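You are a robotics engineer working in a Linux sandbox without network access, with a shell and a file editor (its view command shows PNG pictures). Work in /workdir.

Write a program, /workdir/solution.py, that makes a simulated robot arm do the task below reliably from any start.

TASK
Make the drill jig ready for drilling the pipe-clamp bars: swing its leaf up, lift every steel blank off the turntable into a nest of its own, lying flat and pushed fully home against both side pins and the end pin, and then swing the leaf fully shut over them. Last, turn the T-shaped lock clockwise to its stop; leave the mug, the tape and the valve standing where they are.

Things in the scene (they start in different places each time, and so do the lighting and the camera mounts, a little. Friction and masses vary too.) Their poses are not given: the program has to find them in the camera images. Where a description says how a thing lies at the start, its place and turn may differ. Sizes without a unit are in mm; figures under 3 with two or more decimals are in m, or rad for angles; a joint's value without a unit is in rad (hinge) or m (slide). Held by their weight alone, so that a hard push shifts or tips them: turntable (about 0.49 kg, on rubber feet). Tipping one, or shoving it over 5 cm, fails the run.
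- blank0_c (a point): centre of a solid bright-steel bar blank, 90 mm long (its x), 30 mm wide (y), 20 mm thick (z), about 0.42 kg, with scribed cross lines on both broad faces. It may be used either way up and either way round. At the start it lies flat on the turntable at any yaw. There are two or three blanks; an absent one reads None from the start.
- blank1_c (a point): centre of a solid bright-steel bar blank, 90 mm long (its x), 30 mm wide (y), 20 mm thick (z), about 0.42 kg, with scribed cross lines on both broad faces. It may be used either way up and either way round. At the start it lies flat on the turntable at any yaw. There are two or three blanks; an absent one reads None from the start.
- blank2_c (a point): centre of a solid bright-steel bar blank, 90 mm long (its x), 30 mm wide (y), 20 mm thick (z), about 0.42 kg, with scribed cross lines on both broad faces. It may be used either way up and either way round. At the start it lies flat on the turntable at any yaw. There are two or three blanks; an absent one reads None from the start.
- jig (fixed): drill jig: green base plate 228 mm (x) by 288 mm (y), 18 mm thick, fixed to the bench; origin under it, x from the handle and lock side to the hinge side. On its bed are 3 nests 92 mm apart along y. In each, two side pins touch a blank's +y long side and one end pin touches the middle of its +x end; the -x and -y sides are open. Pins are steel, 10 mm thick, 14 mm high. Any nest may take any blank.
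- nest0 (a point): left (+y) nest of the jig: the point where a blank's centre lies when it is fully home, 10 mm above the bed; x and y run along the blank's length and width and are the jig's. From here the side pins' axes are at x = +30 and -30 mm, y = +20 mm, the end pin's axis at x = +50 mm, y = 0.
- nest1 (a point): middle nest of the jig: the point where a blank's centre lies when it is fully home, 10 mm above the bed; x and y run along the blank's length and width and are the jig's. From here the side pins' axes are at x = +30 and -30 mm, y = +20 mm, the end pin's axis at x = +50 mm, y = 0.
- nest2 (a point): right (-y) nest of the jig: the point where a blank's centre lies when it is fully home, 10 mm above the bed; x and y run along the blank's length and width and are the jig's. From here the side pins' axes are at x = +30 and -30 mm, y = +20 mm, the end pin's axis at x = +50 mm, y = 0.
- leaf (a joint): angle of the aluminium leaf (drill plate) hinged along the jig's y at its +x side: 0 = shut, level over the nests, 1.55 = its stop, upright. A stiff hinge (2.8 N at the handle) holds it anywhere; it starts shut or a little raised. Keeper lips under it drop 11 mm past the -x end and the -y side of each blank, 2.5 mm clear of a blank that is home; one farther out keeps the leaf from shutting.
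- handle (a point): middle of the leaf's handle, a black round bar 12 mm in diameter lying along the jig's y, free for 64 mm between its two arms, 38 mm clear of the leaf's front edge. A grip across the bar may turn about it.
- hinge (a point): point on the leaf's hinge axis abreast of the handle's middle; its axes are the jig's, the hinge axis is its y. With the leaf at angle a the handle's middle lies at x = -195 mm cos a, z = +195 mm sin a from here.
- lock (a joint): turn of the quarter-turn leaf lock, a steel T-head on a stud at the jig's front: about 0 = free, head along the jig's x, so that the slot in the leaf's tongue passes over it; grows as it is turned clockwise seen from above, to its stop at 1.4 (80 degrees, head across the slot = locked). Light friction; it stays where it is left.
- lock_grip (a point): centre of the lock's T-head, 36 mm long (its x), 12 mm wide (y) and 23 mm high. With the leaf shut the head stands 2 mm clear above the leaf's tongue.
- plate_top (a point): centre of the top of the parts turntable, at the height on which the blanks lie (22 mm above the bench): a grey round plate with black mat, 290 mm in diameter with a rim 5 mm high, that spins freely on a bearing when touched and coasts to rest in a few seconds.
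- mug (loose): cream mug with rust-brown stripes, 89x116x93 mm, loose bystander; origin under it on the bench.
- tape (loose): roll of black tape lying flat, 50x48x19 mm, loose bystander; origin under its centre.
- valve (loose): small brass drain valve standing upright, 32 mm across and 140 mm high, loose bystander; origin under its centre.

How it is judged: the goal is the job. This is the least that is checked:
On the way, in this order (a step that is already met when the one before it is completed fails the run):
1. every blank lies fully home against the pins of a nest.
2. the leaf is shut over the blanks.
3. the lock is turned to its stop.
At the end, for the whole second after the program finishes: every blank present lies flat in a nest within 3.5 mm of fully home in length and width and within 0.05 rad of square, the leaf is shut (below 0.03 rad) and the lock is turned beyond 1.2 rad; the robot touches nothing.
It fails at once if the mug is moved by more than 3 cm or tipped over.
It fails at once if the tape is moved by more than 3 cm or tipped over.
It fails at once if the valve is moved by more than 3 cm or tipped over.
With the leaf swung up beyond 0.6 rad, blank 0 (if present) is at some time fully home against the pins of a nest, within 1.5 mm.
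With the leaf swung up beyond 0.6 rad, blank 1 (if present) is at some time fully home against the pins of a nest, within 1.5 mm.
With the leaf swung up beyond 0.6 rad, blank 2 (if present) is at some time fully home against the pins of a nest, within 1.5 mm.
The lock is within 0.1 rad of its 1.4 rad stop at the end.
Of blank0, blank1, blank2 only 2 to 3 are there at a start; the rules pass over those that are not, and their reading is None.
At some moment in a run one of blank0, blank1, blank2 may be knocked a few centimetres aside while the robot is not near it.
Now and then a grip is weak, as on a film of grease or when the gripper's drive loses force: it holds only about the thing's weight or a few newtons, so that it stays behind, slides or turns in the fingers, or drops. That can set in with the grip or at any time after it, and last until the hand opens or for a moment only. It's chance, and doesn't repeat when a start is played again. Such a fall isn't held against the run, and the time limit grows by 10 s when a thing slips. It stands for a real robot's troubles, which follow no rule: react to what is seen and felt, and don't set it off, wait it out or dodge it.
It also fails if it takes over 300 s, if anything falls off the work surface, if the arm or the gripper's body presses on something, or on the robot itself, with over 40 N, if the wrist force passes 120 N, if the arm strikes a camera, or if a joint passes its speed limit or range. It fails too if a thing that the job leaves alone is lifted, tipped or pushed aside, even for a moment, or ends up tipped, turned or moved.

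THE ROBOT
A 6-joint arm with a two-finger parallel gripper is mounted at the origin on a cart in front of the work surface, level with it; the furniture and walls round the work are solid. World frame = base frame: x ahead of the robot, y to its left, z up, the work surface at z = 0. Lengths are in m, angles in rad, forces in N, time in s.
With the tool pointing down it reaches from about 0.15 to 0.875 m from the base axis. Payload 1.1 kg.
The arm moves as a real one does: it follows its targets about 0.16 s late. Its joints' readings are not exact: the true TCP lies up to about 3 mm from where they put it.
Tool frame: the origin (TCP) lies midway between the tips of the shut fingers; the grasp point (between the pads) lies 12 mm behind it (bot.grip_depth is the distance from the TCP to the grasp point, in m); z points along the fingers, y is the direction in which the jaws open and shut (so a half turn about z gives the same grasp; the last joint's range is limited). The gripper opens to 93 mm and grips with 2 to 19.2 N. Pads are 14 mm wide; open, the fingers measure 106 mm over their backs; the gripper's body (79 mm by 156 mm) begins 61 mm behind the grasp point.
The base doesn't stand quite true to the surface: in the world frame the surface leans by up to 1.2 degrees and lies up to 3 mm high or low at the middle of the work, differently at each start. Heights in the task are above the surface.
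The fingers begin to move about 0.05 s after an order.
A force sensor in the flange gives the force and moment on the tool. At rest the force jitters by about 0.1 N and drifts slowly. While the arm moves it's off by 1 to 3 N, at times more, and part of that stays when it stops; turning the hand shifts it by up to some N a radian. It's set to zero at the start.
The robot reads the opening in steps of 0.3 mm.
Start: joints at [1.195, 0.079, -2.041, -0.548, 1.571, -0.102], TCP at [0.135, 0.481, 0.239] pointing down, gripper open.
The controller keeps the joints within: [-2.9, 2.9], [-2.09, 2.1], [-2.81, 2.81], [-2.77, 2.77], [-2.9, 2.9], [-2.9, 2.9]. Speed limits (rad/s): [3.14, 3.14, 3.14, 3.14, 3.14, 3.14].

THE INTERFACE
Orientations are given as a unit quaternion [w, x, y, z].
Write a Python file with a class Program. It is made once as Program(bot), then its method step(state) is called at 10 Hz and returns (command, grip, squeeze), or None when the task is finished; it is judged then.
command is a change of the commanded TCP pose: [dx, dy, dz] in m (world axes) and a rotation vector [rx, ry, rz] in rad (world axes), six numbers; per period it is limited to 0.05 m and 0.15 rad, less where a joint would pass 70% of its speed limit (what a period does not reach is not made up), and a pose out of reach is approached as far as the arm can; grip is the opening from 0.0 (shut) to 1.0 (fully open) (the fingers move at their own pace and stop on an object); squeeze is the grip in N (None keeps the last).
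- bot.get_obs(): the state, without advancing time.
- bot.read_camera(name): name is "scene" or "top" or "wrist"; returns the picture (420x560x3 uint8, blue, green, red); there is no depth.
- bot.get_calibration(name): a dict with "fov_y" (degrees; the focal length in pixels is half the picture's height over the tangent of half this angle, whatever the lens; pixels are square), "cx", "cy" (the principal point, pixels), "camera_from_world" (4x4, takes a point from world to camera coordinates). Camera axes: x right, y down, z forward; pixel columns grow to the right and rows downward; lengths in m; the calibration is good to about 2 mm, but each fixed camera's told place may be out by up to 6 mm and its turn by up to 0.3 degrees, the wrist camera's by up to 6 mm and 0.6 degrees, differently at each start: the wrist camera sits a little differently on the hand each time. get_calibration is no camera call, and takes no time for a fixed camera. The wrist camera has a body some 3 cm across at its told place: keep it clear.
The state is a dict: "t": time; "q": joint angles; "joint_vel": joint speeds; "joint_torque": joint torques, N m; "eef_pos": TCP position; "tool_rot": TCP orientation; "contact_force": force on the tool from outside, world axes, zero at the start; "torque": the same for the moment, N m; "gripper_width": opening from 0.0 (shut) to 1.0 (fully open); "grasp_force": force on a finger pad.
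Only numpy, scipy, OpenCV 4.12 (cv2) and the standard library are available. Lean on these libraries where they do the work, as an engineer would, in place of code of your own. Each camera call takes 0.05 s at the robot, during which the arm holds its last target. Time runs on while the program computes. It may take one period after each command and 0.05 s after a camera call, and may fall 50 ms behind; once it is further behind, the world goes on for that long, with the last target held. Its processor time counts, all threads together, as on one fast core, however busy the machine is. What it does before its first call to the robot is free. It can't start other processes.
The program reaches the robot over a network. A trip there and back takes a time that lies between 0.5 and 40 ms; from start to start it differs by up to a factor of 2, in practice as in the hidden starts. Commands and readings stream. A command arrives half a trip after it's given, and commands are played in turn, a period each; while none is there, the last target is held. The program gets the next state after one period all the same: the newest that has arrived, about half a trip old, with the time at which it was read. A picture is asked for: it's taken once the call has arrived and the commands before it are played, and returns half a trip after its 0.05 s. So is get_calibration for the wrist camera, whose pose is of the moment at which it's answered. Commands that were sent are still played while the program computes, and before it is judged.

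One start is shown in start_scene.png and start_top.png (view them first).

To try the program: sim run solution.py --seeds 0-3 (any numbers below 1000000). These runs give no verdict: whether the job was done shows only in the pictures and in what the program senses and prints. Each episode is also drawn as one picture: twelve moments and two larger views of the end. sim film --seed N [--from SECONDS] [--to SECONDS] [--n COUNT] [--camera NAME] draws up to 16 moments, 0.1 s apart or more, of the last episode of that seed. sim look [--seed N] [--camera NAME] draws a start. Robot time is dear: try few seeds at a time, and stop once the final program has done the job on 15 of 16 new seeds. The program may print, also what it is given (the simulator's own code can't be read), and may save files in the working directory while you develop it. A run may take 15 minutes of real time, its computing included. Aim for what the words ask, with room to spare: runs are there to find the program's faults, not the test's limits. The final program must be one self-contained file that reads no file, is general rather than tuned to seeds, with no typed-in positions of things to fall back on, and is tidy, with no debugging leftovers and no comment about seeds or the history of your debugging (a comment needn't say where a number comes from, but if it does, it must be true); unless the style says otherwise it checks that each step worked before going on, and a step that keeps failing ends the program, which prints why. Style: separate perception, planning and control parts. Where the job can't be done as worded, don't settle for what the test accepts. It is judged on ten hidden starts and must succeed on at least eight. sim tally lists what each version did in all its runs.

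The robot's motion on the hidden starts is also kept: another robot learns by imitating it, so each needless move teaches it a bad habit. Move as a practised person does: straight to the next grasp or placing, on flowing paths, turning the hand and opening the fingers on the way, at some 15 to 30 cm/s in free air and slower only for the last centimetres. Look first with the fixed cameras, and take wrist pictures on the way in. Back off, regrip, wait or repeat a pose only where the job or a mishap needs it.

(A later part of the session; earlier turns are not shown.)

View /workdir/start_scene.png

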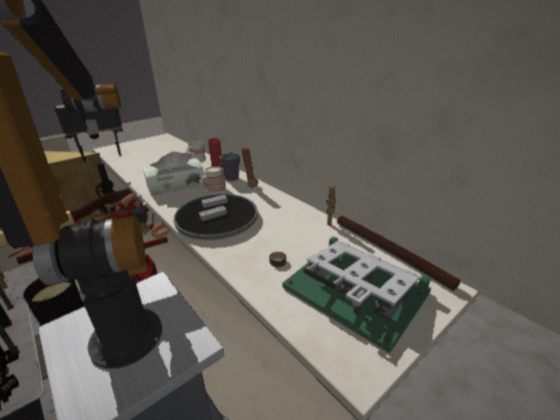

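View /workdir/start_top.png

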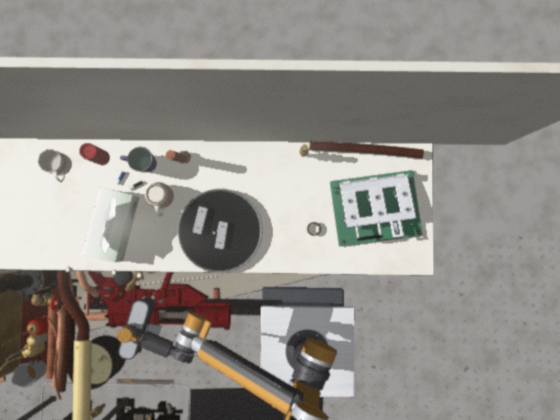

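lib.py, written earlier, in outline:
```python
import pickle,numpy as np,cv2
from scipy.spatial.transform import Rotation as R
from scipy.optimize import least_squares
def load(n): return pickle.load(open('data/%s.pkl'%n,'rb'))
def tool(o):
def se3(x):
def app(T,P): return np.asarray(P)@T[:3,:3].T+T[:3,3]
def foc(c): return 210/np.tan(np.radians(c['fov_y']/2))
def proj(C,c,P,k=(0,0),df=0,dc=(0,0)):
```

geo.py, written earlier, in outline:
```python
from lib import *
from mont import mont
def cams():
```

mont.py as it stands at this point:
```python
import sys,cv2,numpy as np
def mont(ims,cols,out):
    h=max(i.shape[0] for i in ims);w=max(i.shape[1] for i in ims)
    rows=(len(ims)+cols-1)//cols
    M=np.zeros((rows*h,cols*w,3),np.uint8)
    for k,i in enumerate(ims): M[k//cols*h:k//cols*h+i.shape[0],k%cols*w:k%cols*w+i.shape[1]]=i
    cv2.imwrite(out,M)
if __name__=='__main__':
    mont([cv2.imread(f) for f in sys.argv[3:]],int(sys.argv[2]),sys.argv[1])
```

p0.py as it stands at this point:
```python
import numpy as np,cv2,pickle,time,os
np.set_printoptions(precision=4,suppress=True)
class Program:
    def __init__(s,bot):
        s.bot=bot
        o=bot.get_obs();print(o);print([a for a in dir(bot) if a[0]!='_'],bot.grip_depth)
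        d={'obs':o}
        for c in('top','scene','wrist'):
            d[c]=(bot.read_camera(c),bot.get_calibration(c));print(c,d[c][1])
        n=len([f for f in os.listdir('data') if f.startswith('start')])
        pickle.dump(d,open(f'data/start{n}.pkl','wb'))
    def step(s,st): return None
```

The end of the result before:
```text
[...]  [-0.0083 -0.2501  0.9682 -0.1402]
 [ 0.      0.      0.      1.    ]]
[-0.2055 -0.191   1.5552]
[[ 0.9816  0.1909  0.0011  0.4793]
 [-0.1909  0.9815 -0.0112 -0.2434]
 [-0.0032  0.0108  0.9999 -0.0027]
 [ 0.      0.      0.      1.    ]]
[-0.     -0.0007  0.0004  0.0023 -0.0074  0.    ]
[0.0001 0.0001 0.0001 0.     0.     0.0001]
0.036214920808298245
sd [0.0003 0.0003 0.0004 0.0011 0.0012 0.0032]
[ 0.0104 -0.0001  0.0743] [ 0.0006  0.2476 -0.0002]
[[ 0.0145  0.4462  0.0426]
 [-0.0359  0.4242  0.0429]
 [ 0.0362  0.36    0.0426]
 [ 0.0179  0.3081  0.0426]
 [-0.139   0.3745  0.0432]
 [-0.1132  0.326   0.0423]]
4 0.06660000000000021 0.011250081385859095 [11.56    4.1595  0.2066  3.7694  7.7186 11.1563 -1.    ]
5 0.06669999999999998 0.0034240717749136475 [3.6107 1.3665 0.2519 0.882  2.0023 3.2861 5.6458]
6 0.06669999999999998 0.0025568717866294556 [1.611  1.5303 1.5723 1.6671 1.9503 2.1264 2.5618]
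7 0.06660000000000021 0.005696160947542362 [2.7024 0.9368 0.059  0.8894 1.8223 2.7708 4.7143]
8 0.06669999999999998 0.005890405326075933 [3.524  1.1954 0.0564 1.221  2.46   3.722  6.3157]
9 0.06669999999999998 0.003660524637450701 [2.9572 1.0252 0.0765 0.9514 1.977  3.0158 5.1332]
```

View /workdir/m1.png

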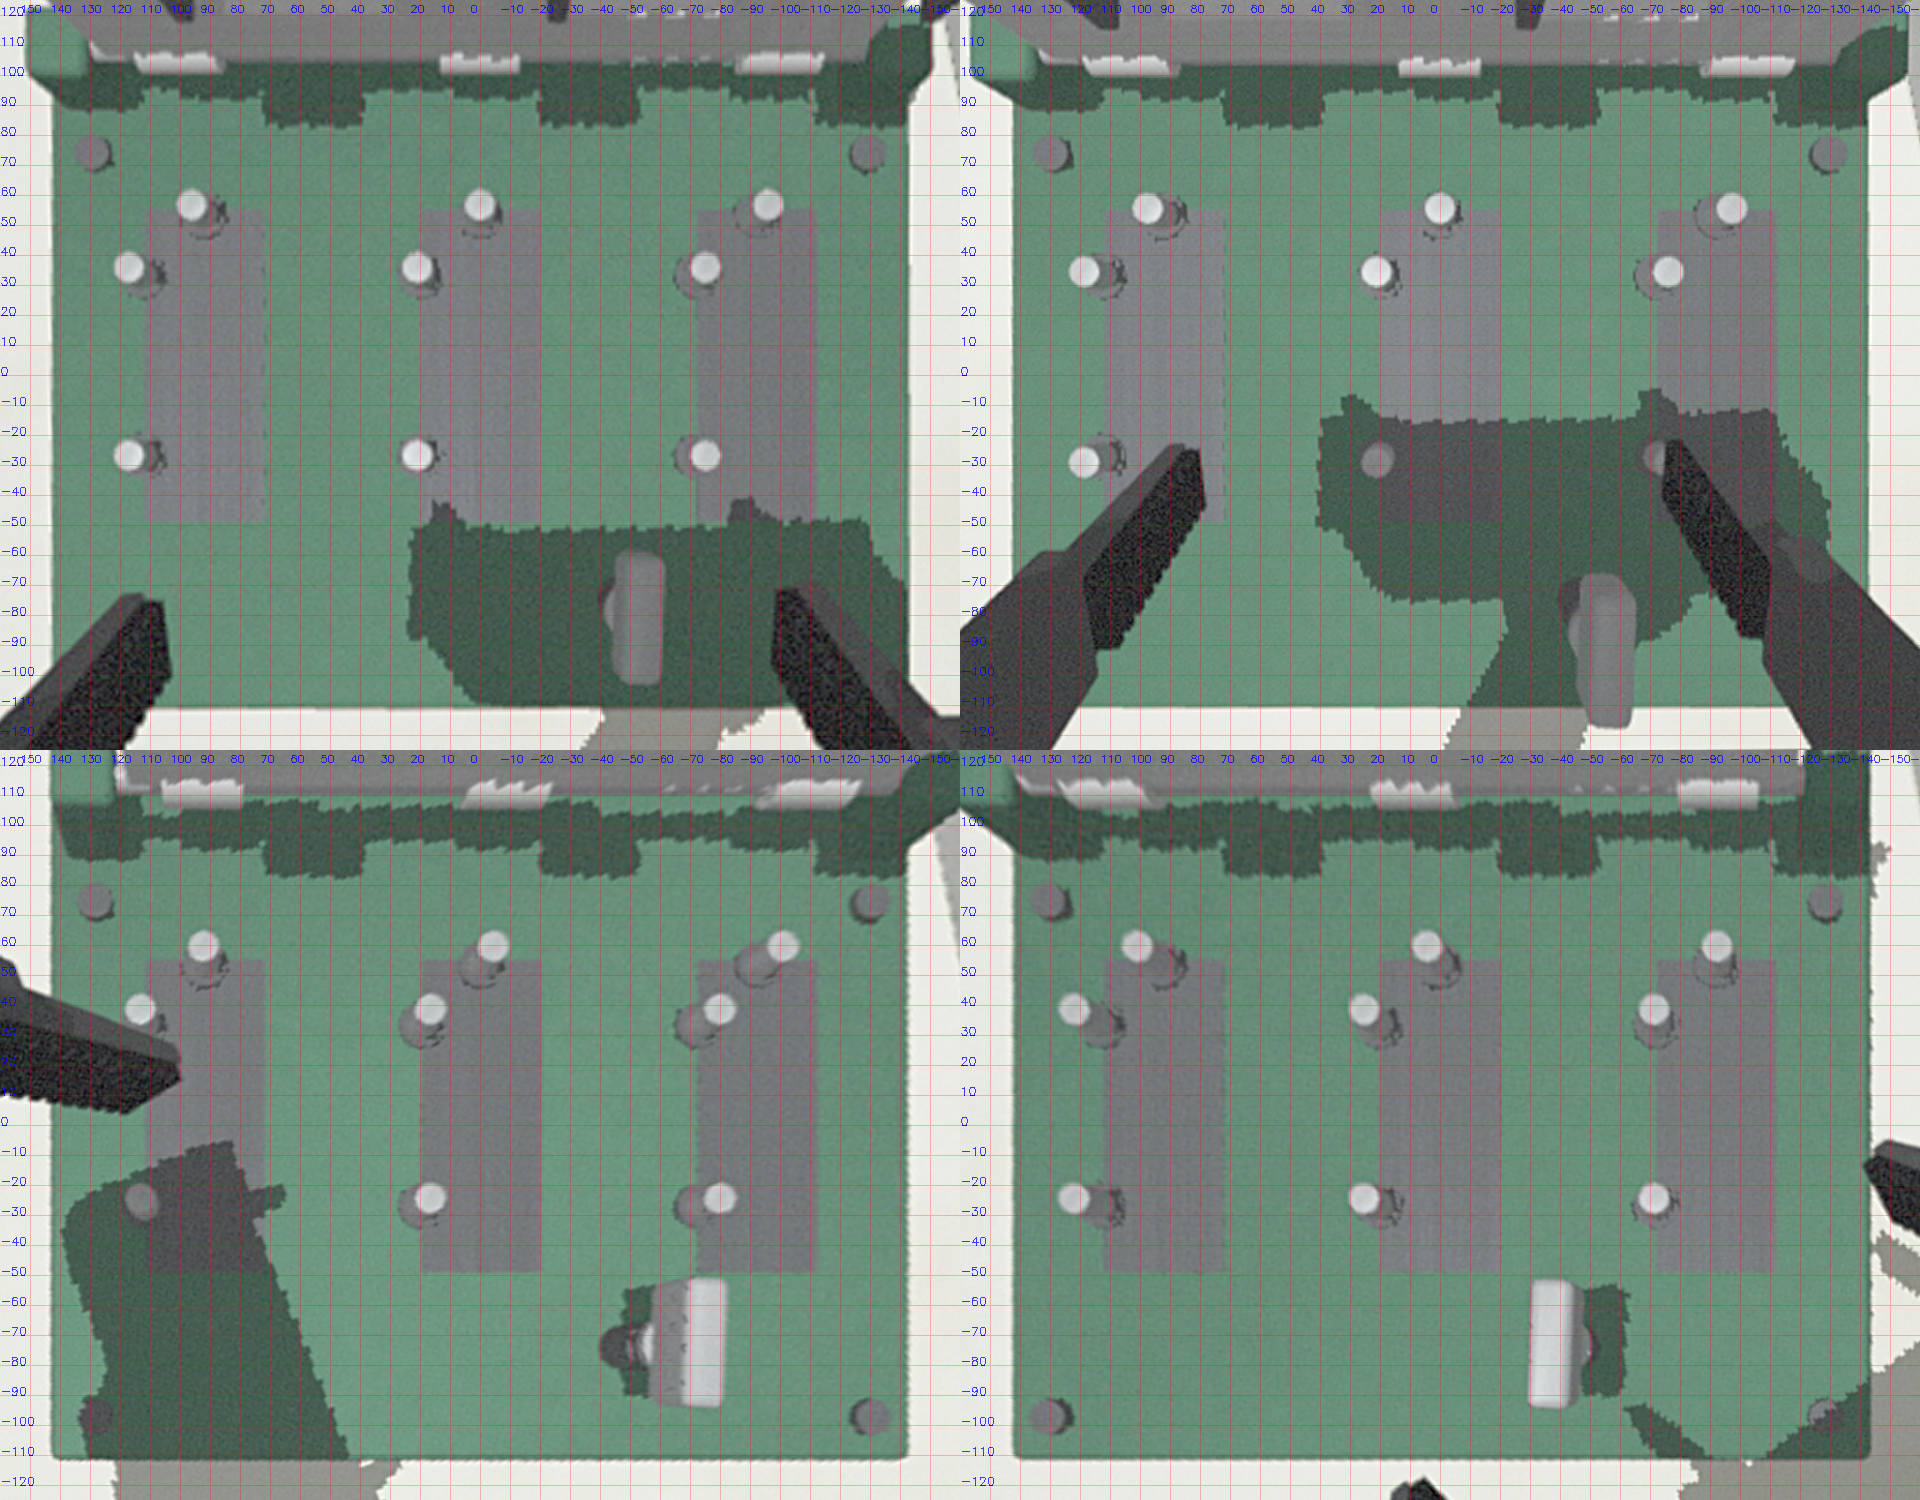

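```bash
cd /workdir; cat > tri.py <<'E'
from lib import *
from geo import ortho
from mont import mont
X,J,Lf,C,views,dq=pickle.load(open('data/ba2.pkl','rb'));cal=views[0]['cal'];Xi=np.linalg.inv(X)
W=[1.0011,.29975,.4511]
V=dict(tipTop=[(0,-1,170.5,269.5),(0,1,369.3,268),(1,-1,241,269),(1,1,300,268.5)],
tipBot=[(0,-1,172.5,293.5),(0,1,368,291.5),(1,-1,241.3,293),(1,1,299.7,292.5)],
backTip=[(0,-1,157,267.5),(0,1,383,266.3),(1,-1,228,267),(1,1,312,266)],
backSh=[(0,-1,112.5,312),(0,1,421.5,309.7),(1,-1,205,311),(1,1,330.5,310.5)],
shOut=[(0,-1,101,313),(0,1,432,310.7),(1,-1,200,312),(1,1,334.5,311)],
shBase=[(0,1,478,358.5),(1,-1,176.5,357.5),(1,1,352.5,356),(2,-1,150,358),(2,1,378.5,355.7)],
carEnd=[(1,-1,79,359),(1,1,446,356),(2,1,475,355.5)],
padEnd=[(0,-1,133.5,354.5),(0,1,401,352.5),(1,-1,228,354.5),(1,1,308,353.5)],
inTop=[(0,-1,124,366),(0,1,411,365),(1,-1,218.5,366),(1,1,317,364)],
inBot=[(0,-1,100,405),(0,1,431.5,402),(1,-1,209,404),(1,1,322.5,403)])
for k,o in V.items():
    s=least_squares(lambda p:np.concatenate([proj(Xi,cal,[p[0],sg*(p[1]+W[w]*.0465),p[2]])-(u,v) for w,sg,u,v in o]),[0,0,-.02]);print(k,s.x*1e3,s.fun.round(1))
J=J@se3([.003,0,0,0,0,0])
ims=[ortho(views[k]['im'],C[k]@J,views[k]['cal'],z,(-.11,-.05),(-.075,-.015),6000,.005) for z in(.068,.074,.08) for k in(12,13,14,15,16)]
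mont(ims,5,'m1.png')
ims=[ortho(views[k]['im'],C[k]@J,views[k]['cal'],z,(.075,.115),(-.03,.03),6000,.005) for z in(.038,.044,.05) for k in(4,6,8,10,9)]
mont(ims,5,'m2.png')
E
python3 tri.py; sim run p0.py --seeds 1,2,4,10,11,13,15,19,20,23 2>&1 | grep -E "^seed|rror"; ls data
```

View /workdir/m1.png

View /workdir/m2.png

```text
tipTop [ 6.3361 -0.1626 -1.5616] [ 0.1 -1.1  0.1  1.1 -0.2 -0.4 -0.2  0.4]
tipBot [-5.9612 -0.0063 -1.5455] [-0.2 -1.2 -0.3  1.4 -0.3 -0.5 -0.2  0.2]
backTip [ 8.2234  5.3599 -3.5033] [-0.2 -1.2 -0.2  0.8  0.1 -0.4  0.1  0.9]
backSh [  6.696    8.3442 -38.3994] [ 0.2 -1.5  0.2  1.5  0.1 -0.3  0.   0.4]
shOut [ 10.4508   8.3929 -45.1246] [-0.  -1.7 -0.   1.3 -0.1 -0.5 -0.1  0.8]
shBase [ 12.3113   8.5305 -69.6003] [-0.5 -1.2  0.  -0.5 -0.9  1.2 -1.1 -1.   0.3  1.5]
carEnd [ 15.8809  30.2386 -73.9747] [-0.1 -2.4 -0.   0.9 -0.1  1.5]
padEnd [ -6.612    0.0241 -44.0961] [-0.2 -0.9 -0.3  1.4 -0.6 -0.8 -0.4  0.3]
inTop [-10.1274   3.1781 -45.5381] [-0.6 -0.8 -0.8  0.3 -0.5 -0.8 -0.3  1.3]
inBot [-10.5567   3.0925 -61.2616] [-0.7 -1.4 -0.9  1.4 -0.1 -0.5  0.   0.5]
seed 1: ran (1.51 s)
    ['PlanningError', 'get_calibration', 'get_obs', 'grip_depth', 'read_camera'] 0.0115
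seed 2: ran (1.5 s)
    ['PlanningError', 'get_calibration', 'get_obs', 'grip_depth', 'read_camera'] 0.0115
seed 4: ran (1.52 s)
    ['PlanningError', 'get_calibration', 'get_obs', 'grip_depth', 'read_camera'] 0.0115
seed 10: ran (1.49 s)
    ['PlanningError', 'get_calibration', 'get_obs', 'grip_depth', 'read_camera'] 0.0115
seed 11: ran (1.52 s)
    ['PlanningError', 'get_calibration', 'get_obs', 'grip_depth', 'read_camera'] 0.0115
seed 13: ran (1.51 s)
    ['PlanningError', 'get_calibration', 'get_obs', 'grip_depth', 'read_camera'] 0.0115
seed 15: ran (1.5 s)
    ['PlanningError', 'get_calibration', 'get_obs', 'grip_depth', 'read_camera'] 0.0115
seed 19: ran (1.49 s)
    ['PlanningError', 'get_calibration', 'get_obs', 'grip_depth', 'read_camera'] 0.0115
seed 20: ran (1.51 s)
    ['PlanningError', 'get_calibration', 'get_obs', 'grip_depth', 'read_camera'] 0.0115
seed 23: ran (1.52 s)
    ['PlanningError', 'get_calibration', 'get_obs', 'grip_depth', 'read_camera'] 0.0115
ba0.pkl
ba2.pkl
start0.pkl
start1.pkl
start10.pkl
start2.pkl
start3.pkl
start4.pkl
start5.pkl
start6.pkl
start7.pkl
start8.pkl
start9.pkl
survey0.pkl
survey1.pkl
```

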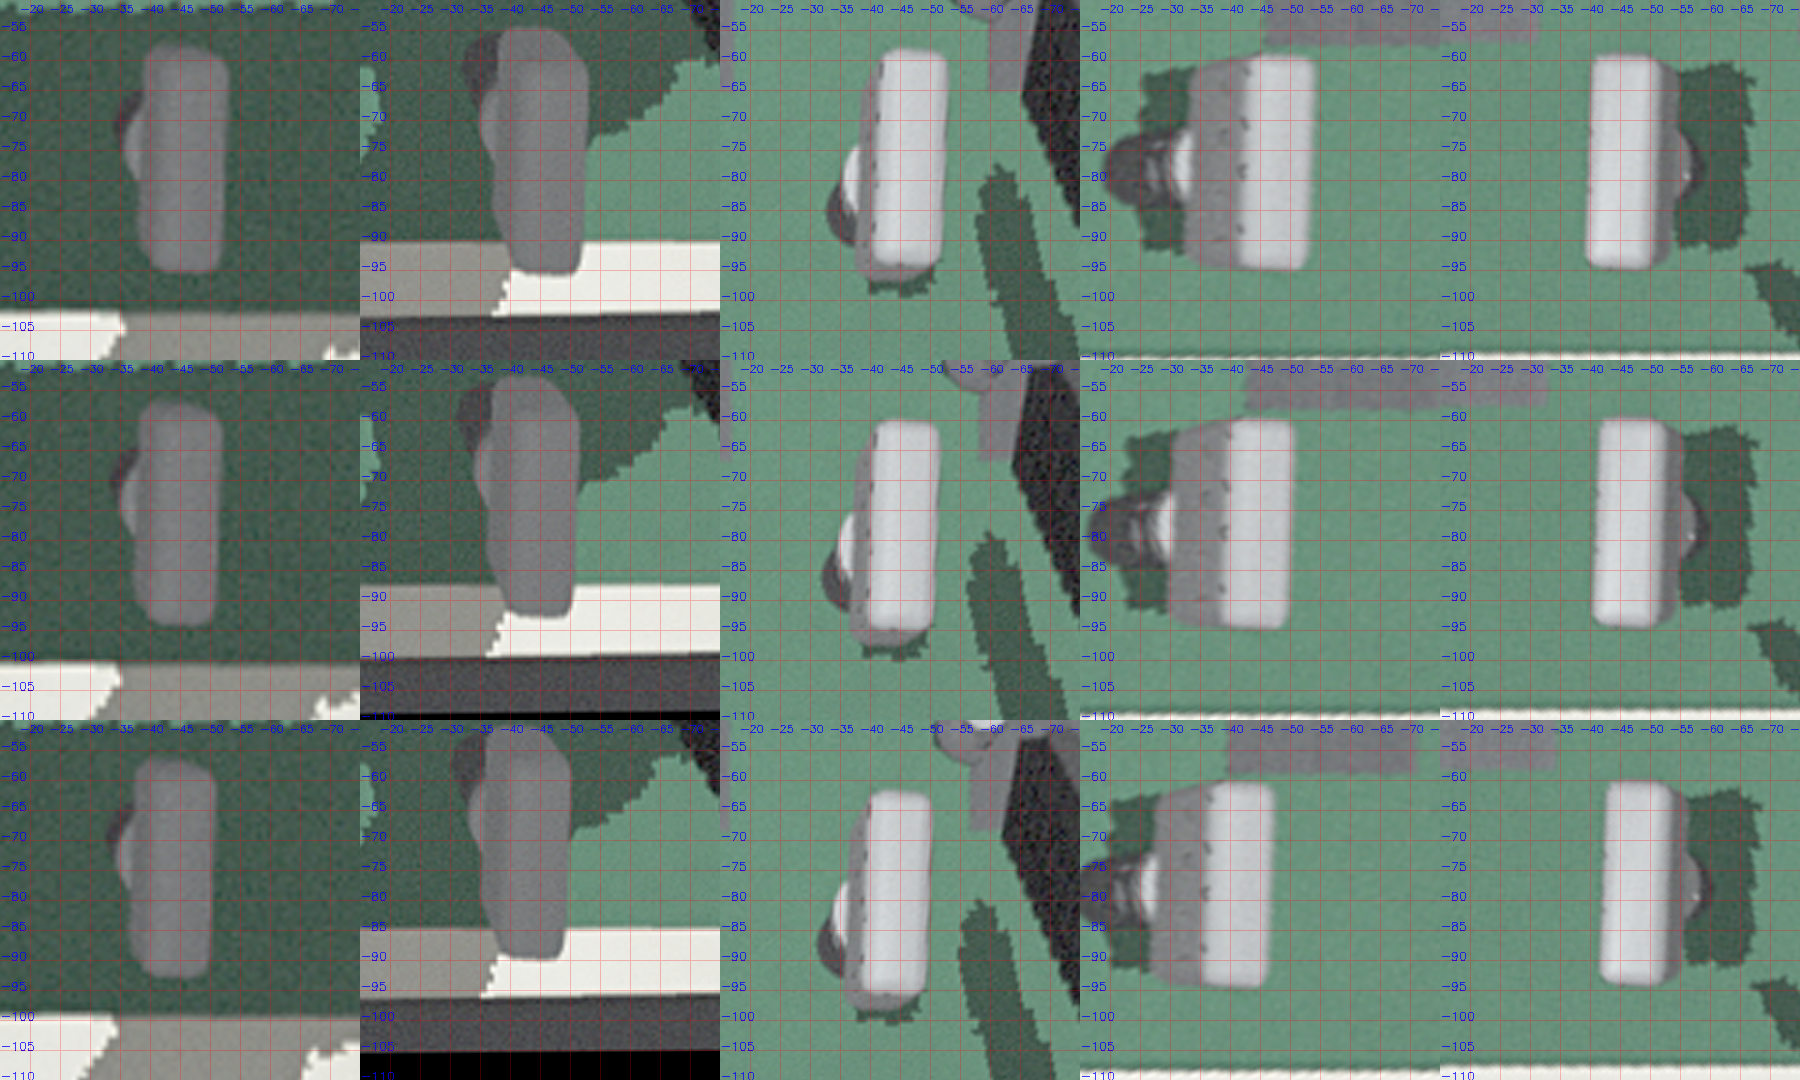

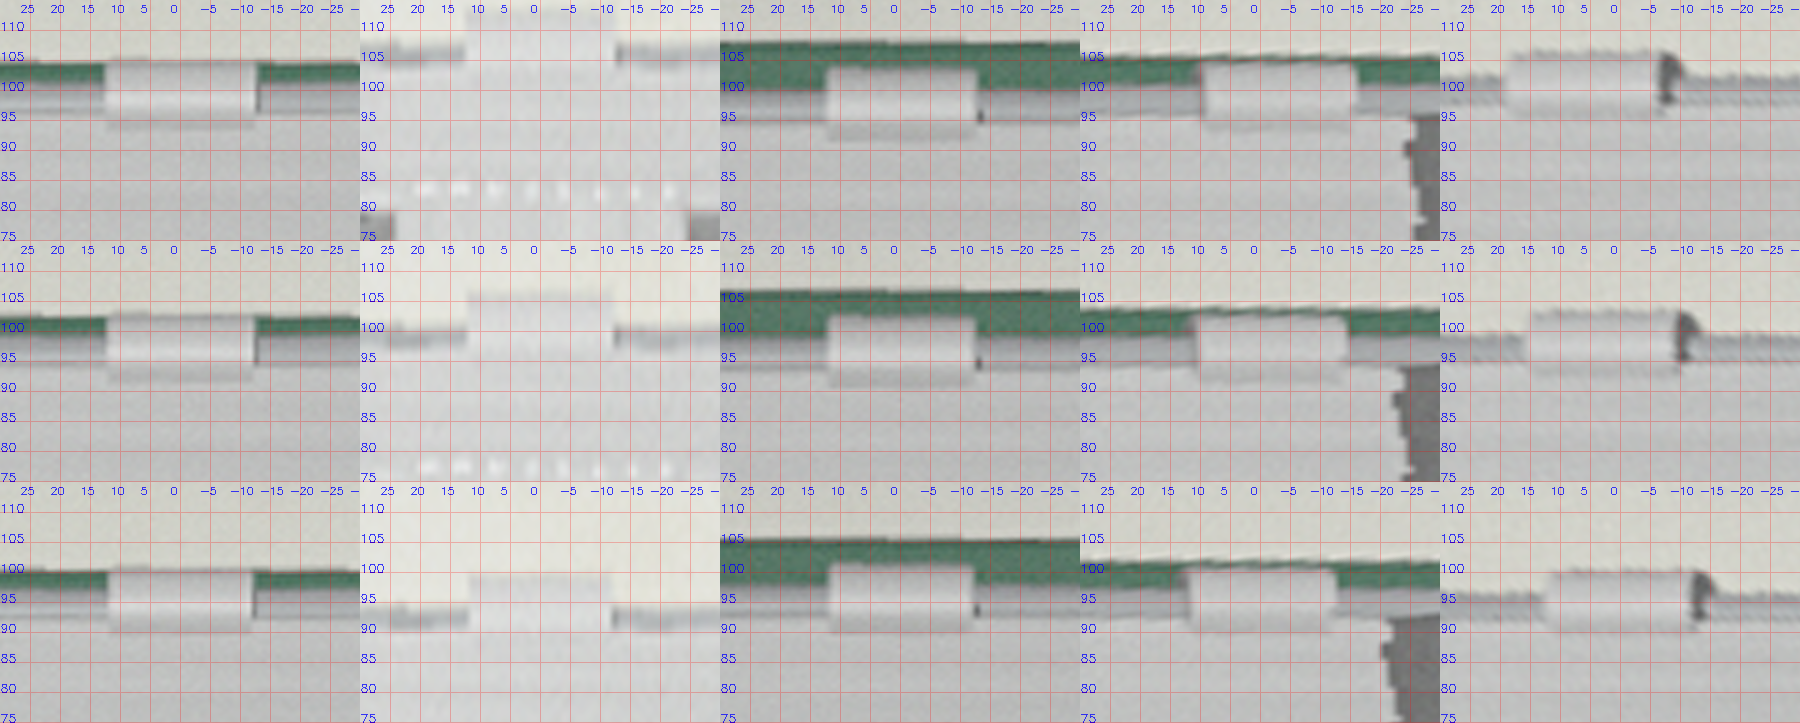

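```bash
cd /workdir; sed -e 's#dq/.003#dq/.01,[(X[1,1]*.968+X[1,2]*.25*0+.0085)/.0003]#' -e '/^mont/,$d' ba2.py > ba3.py; python3 ba3.py; cat > fing.py <<'E'
from lib import *
X,J,Lf,C,views,dq=pickle.load(open('data/ba2.pkl','rb'));cal=views[0]['cal']
l0,p0=load('survey0');l1,p1=load('survey1')
pics=[p for p in p0[3:]+p1 if p['cam']=='wrist']
S=np.array([[(6.3,0,-1.5),(-6,0,-1.5)],[(8.2,5.4,-3.5),(6.7,8.3,-38.4)],[(10.45,8.4,-45.1),(12.3,8.5,-69.6)],[(15.9,18,-74),(15.9,30,-74)],[(-10.1,3.15,-45.5),(-10.55,3.1,-61.3)],[(6.3,0,-1.5),(6.3,2.5,-1.5)]])*1e-3
SG=[1,-1,-1,-1,1,-1]
def meas(S,X):
    out=[]
    for p in pics:
        w=p['st']['gripper_width']*.0465;g=cv2.cvtColor(p['im'],cv2.COLOR_BGR2GRAY).astype(np.float32)
        for k,(a,b) in enumerate(S):
            for sg in(1,-1):
                for t in(np.linspace(.15,.85,8) if k<5 else [.5,.7]):
                    f=lambda t:proj(np.linalg.inv(X),cal,(a+(b-a)*t+[0,w,0])*[1,sg,1]);uv=f(t);d=f(t+.01)-uv;d/=np.linalg.norm(d);n=np.array([-d[1],d[0]])*sg*SG[k]
                    q=(uv+np.arange(-5,5.1,.5)[:,None]*n).astype(np.float32)
                    if q.min()<0 or q[:,0].max()>559 or q[:,1].max()>419:continue
                    pr=cv2.remap(g,q[None,:,0],q[None,:,1],1)[0];lo,hi=pr[:3].mean(),pr[-3:].mean()
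                    if lo>60 or hi<140 or pr[-4:].std()>5:continue
                    out.append((w,k,sg,t,*(uv+n*(5.25-.5*((pr-lo)/(hi-lo)).sum())),*n))
    return np.array(out)
for it in range(2):
    o=meas(S,X);k=o[:,1].astype(int);print(np.bincount(k))
    def res(x):
        Sx=S+x[6:].reshape(S.shape);P=Sx[k,0]+(Sx[k,1]-Sx[k,0])*o[:,3:4];P[:,1]=(P[:,1]+o[:,0])*o[:,2]
        return np.r_[((proj(np.linalg.inv(X@se3(x[:6])),cal,P)-o[:,4:6])*o[:,6:]).sum(1)/.3,x[6:]/.002,x[:3]/.0003,x[3:6]/[.001,.001,.003]]
    s=least_squares(res,np.zeros(6+S.size),loss='soft_l1',x_scale=.001);S=S+s.x[6:].reshape(S.shape);X=X@se3(s.x[:6]);print(s.x[:6],[s.fun[:len(o)][k==j].std()*.3 for j in range(6)])
print((S*1e3).round(2).tolist());print(X)
E
python3 fing.py
```

```text
129
[[-0.0069 -0.9682 -0.2499  0.0683]
 [ 0.9999 -0.0088  0.0062  0.0042]
 [-0.0082 -0.2499  0.9682 -0.1403]
 [ 0.      0.      0.      1.    ]]
[-0.2042 -0.1927  1.5696]
[[ 0.9815  0.1913  0.0005  0.4792]
 [-0.1913  0.9815 -0.0107 -0.2435]
 [-0.0026  0.0104  0.9999 -0.0021]
 [ 0.      0.      0.      1.    ]]
[-0.0001 -0.0021 -0.0001  0.0027 -0.0076 -0.0143]
[0.0001 0.0001 0.0001 0.     0.     0.0001]
0.03453561994804488
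sd [0.0003 0.0004 0.0005 0.0012 0.0009 0.0003]
[ 0.0104 -0.0001  0.0743] [ 0.0006  0.2477 -0.0001]
[[ 0.0145  0.4461  0.0428]
 [-0.0359  0.4241  0.0431]
 [ 0.0362  0.3599  0.0428]
 [ 0.0178  0.308   0.0427]
 [-0.1391  0.3745  0.0434]
 [-0.1133  0.3259  0.0424]]
[237 247 408 279 321  49]
[-0.0004 -0.0001 -0.0001  0.0001  0.0018 -0.0038] [np.float64(0.7969944787280594), np.float64(0.20870393261082418), np.float64(0.27587345884954256), np.float64(0.2600090530980368), np.float64(0.17906875932821248), np.float64(0.20203550766480102)]
[236 258 403 279 323  50]
[ 0. -0. -0.  0. -0.  0.] [np.float64(0.7736668607058182), np.float64(0.28662243991439135), np.float64(0.26020765759773434), np.float64(0.16846207234728858), np.float64(0.18676140330549088), np.float64(0.32312367678600223)]
[[[3.35, 0.69, 0.97], [-7.18, 0.19, -0.53]], [[7.1, 6.39, -3.45], [7.04, 8.25, -38.44]], [[10.64, 8.28, -44.67], [10.62, 9.59, -69.48]], [[16.12, 18.94, -74.41], [15.78, 29.87, -73.98]], [[-10.05, 2.96, -45.66], [-10.02, 2.94, -61.36]], [[5.78, 0.41, -0.62], [5.51, 3.21, 1.14]]]
[[-0.0028 -0.9683 -0.2498  0.0685]
 [ 1.     -0.005   0.008   0.0037]
 [-0.009  -0.2498  0.9683 -0.1404]
 [ 0.      0.      0.      1.    ]]
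```

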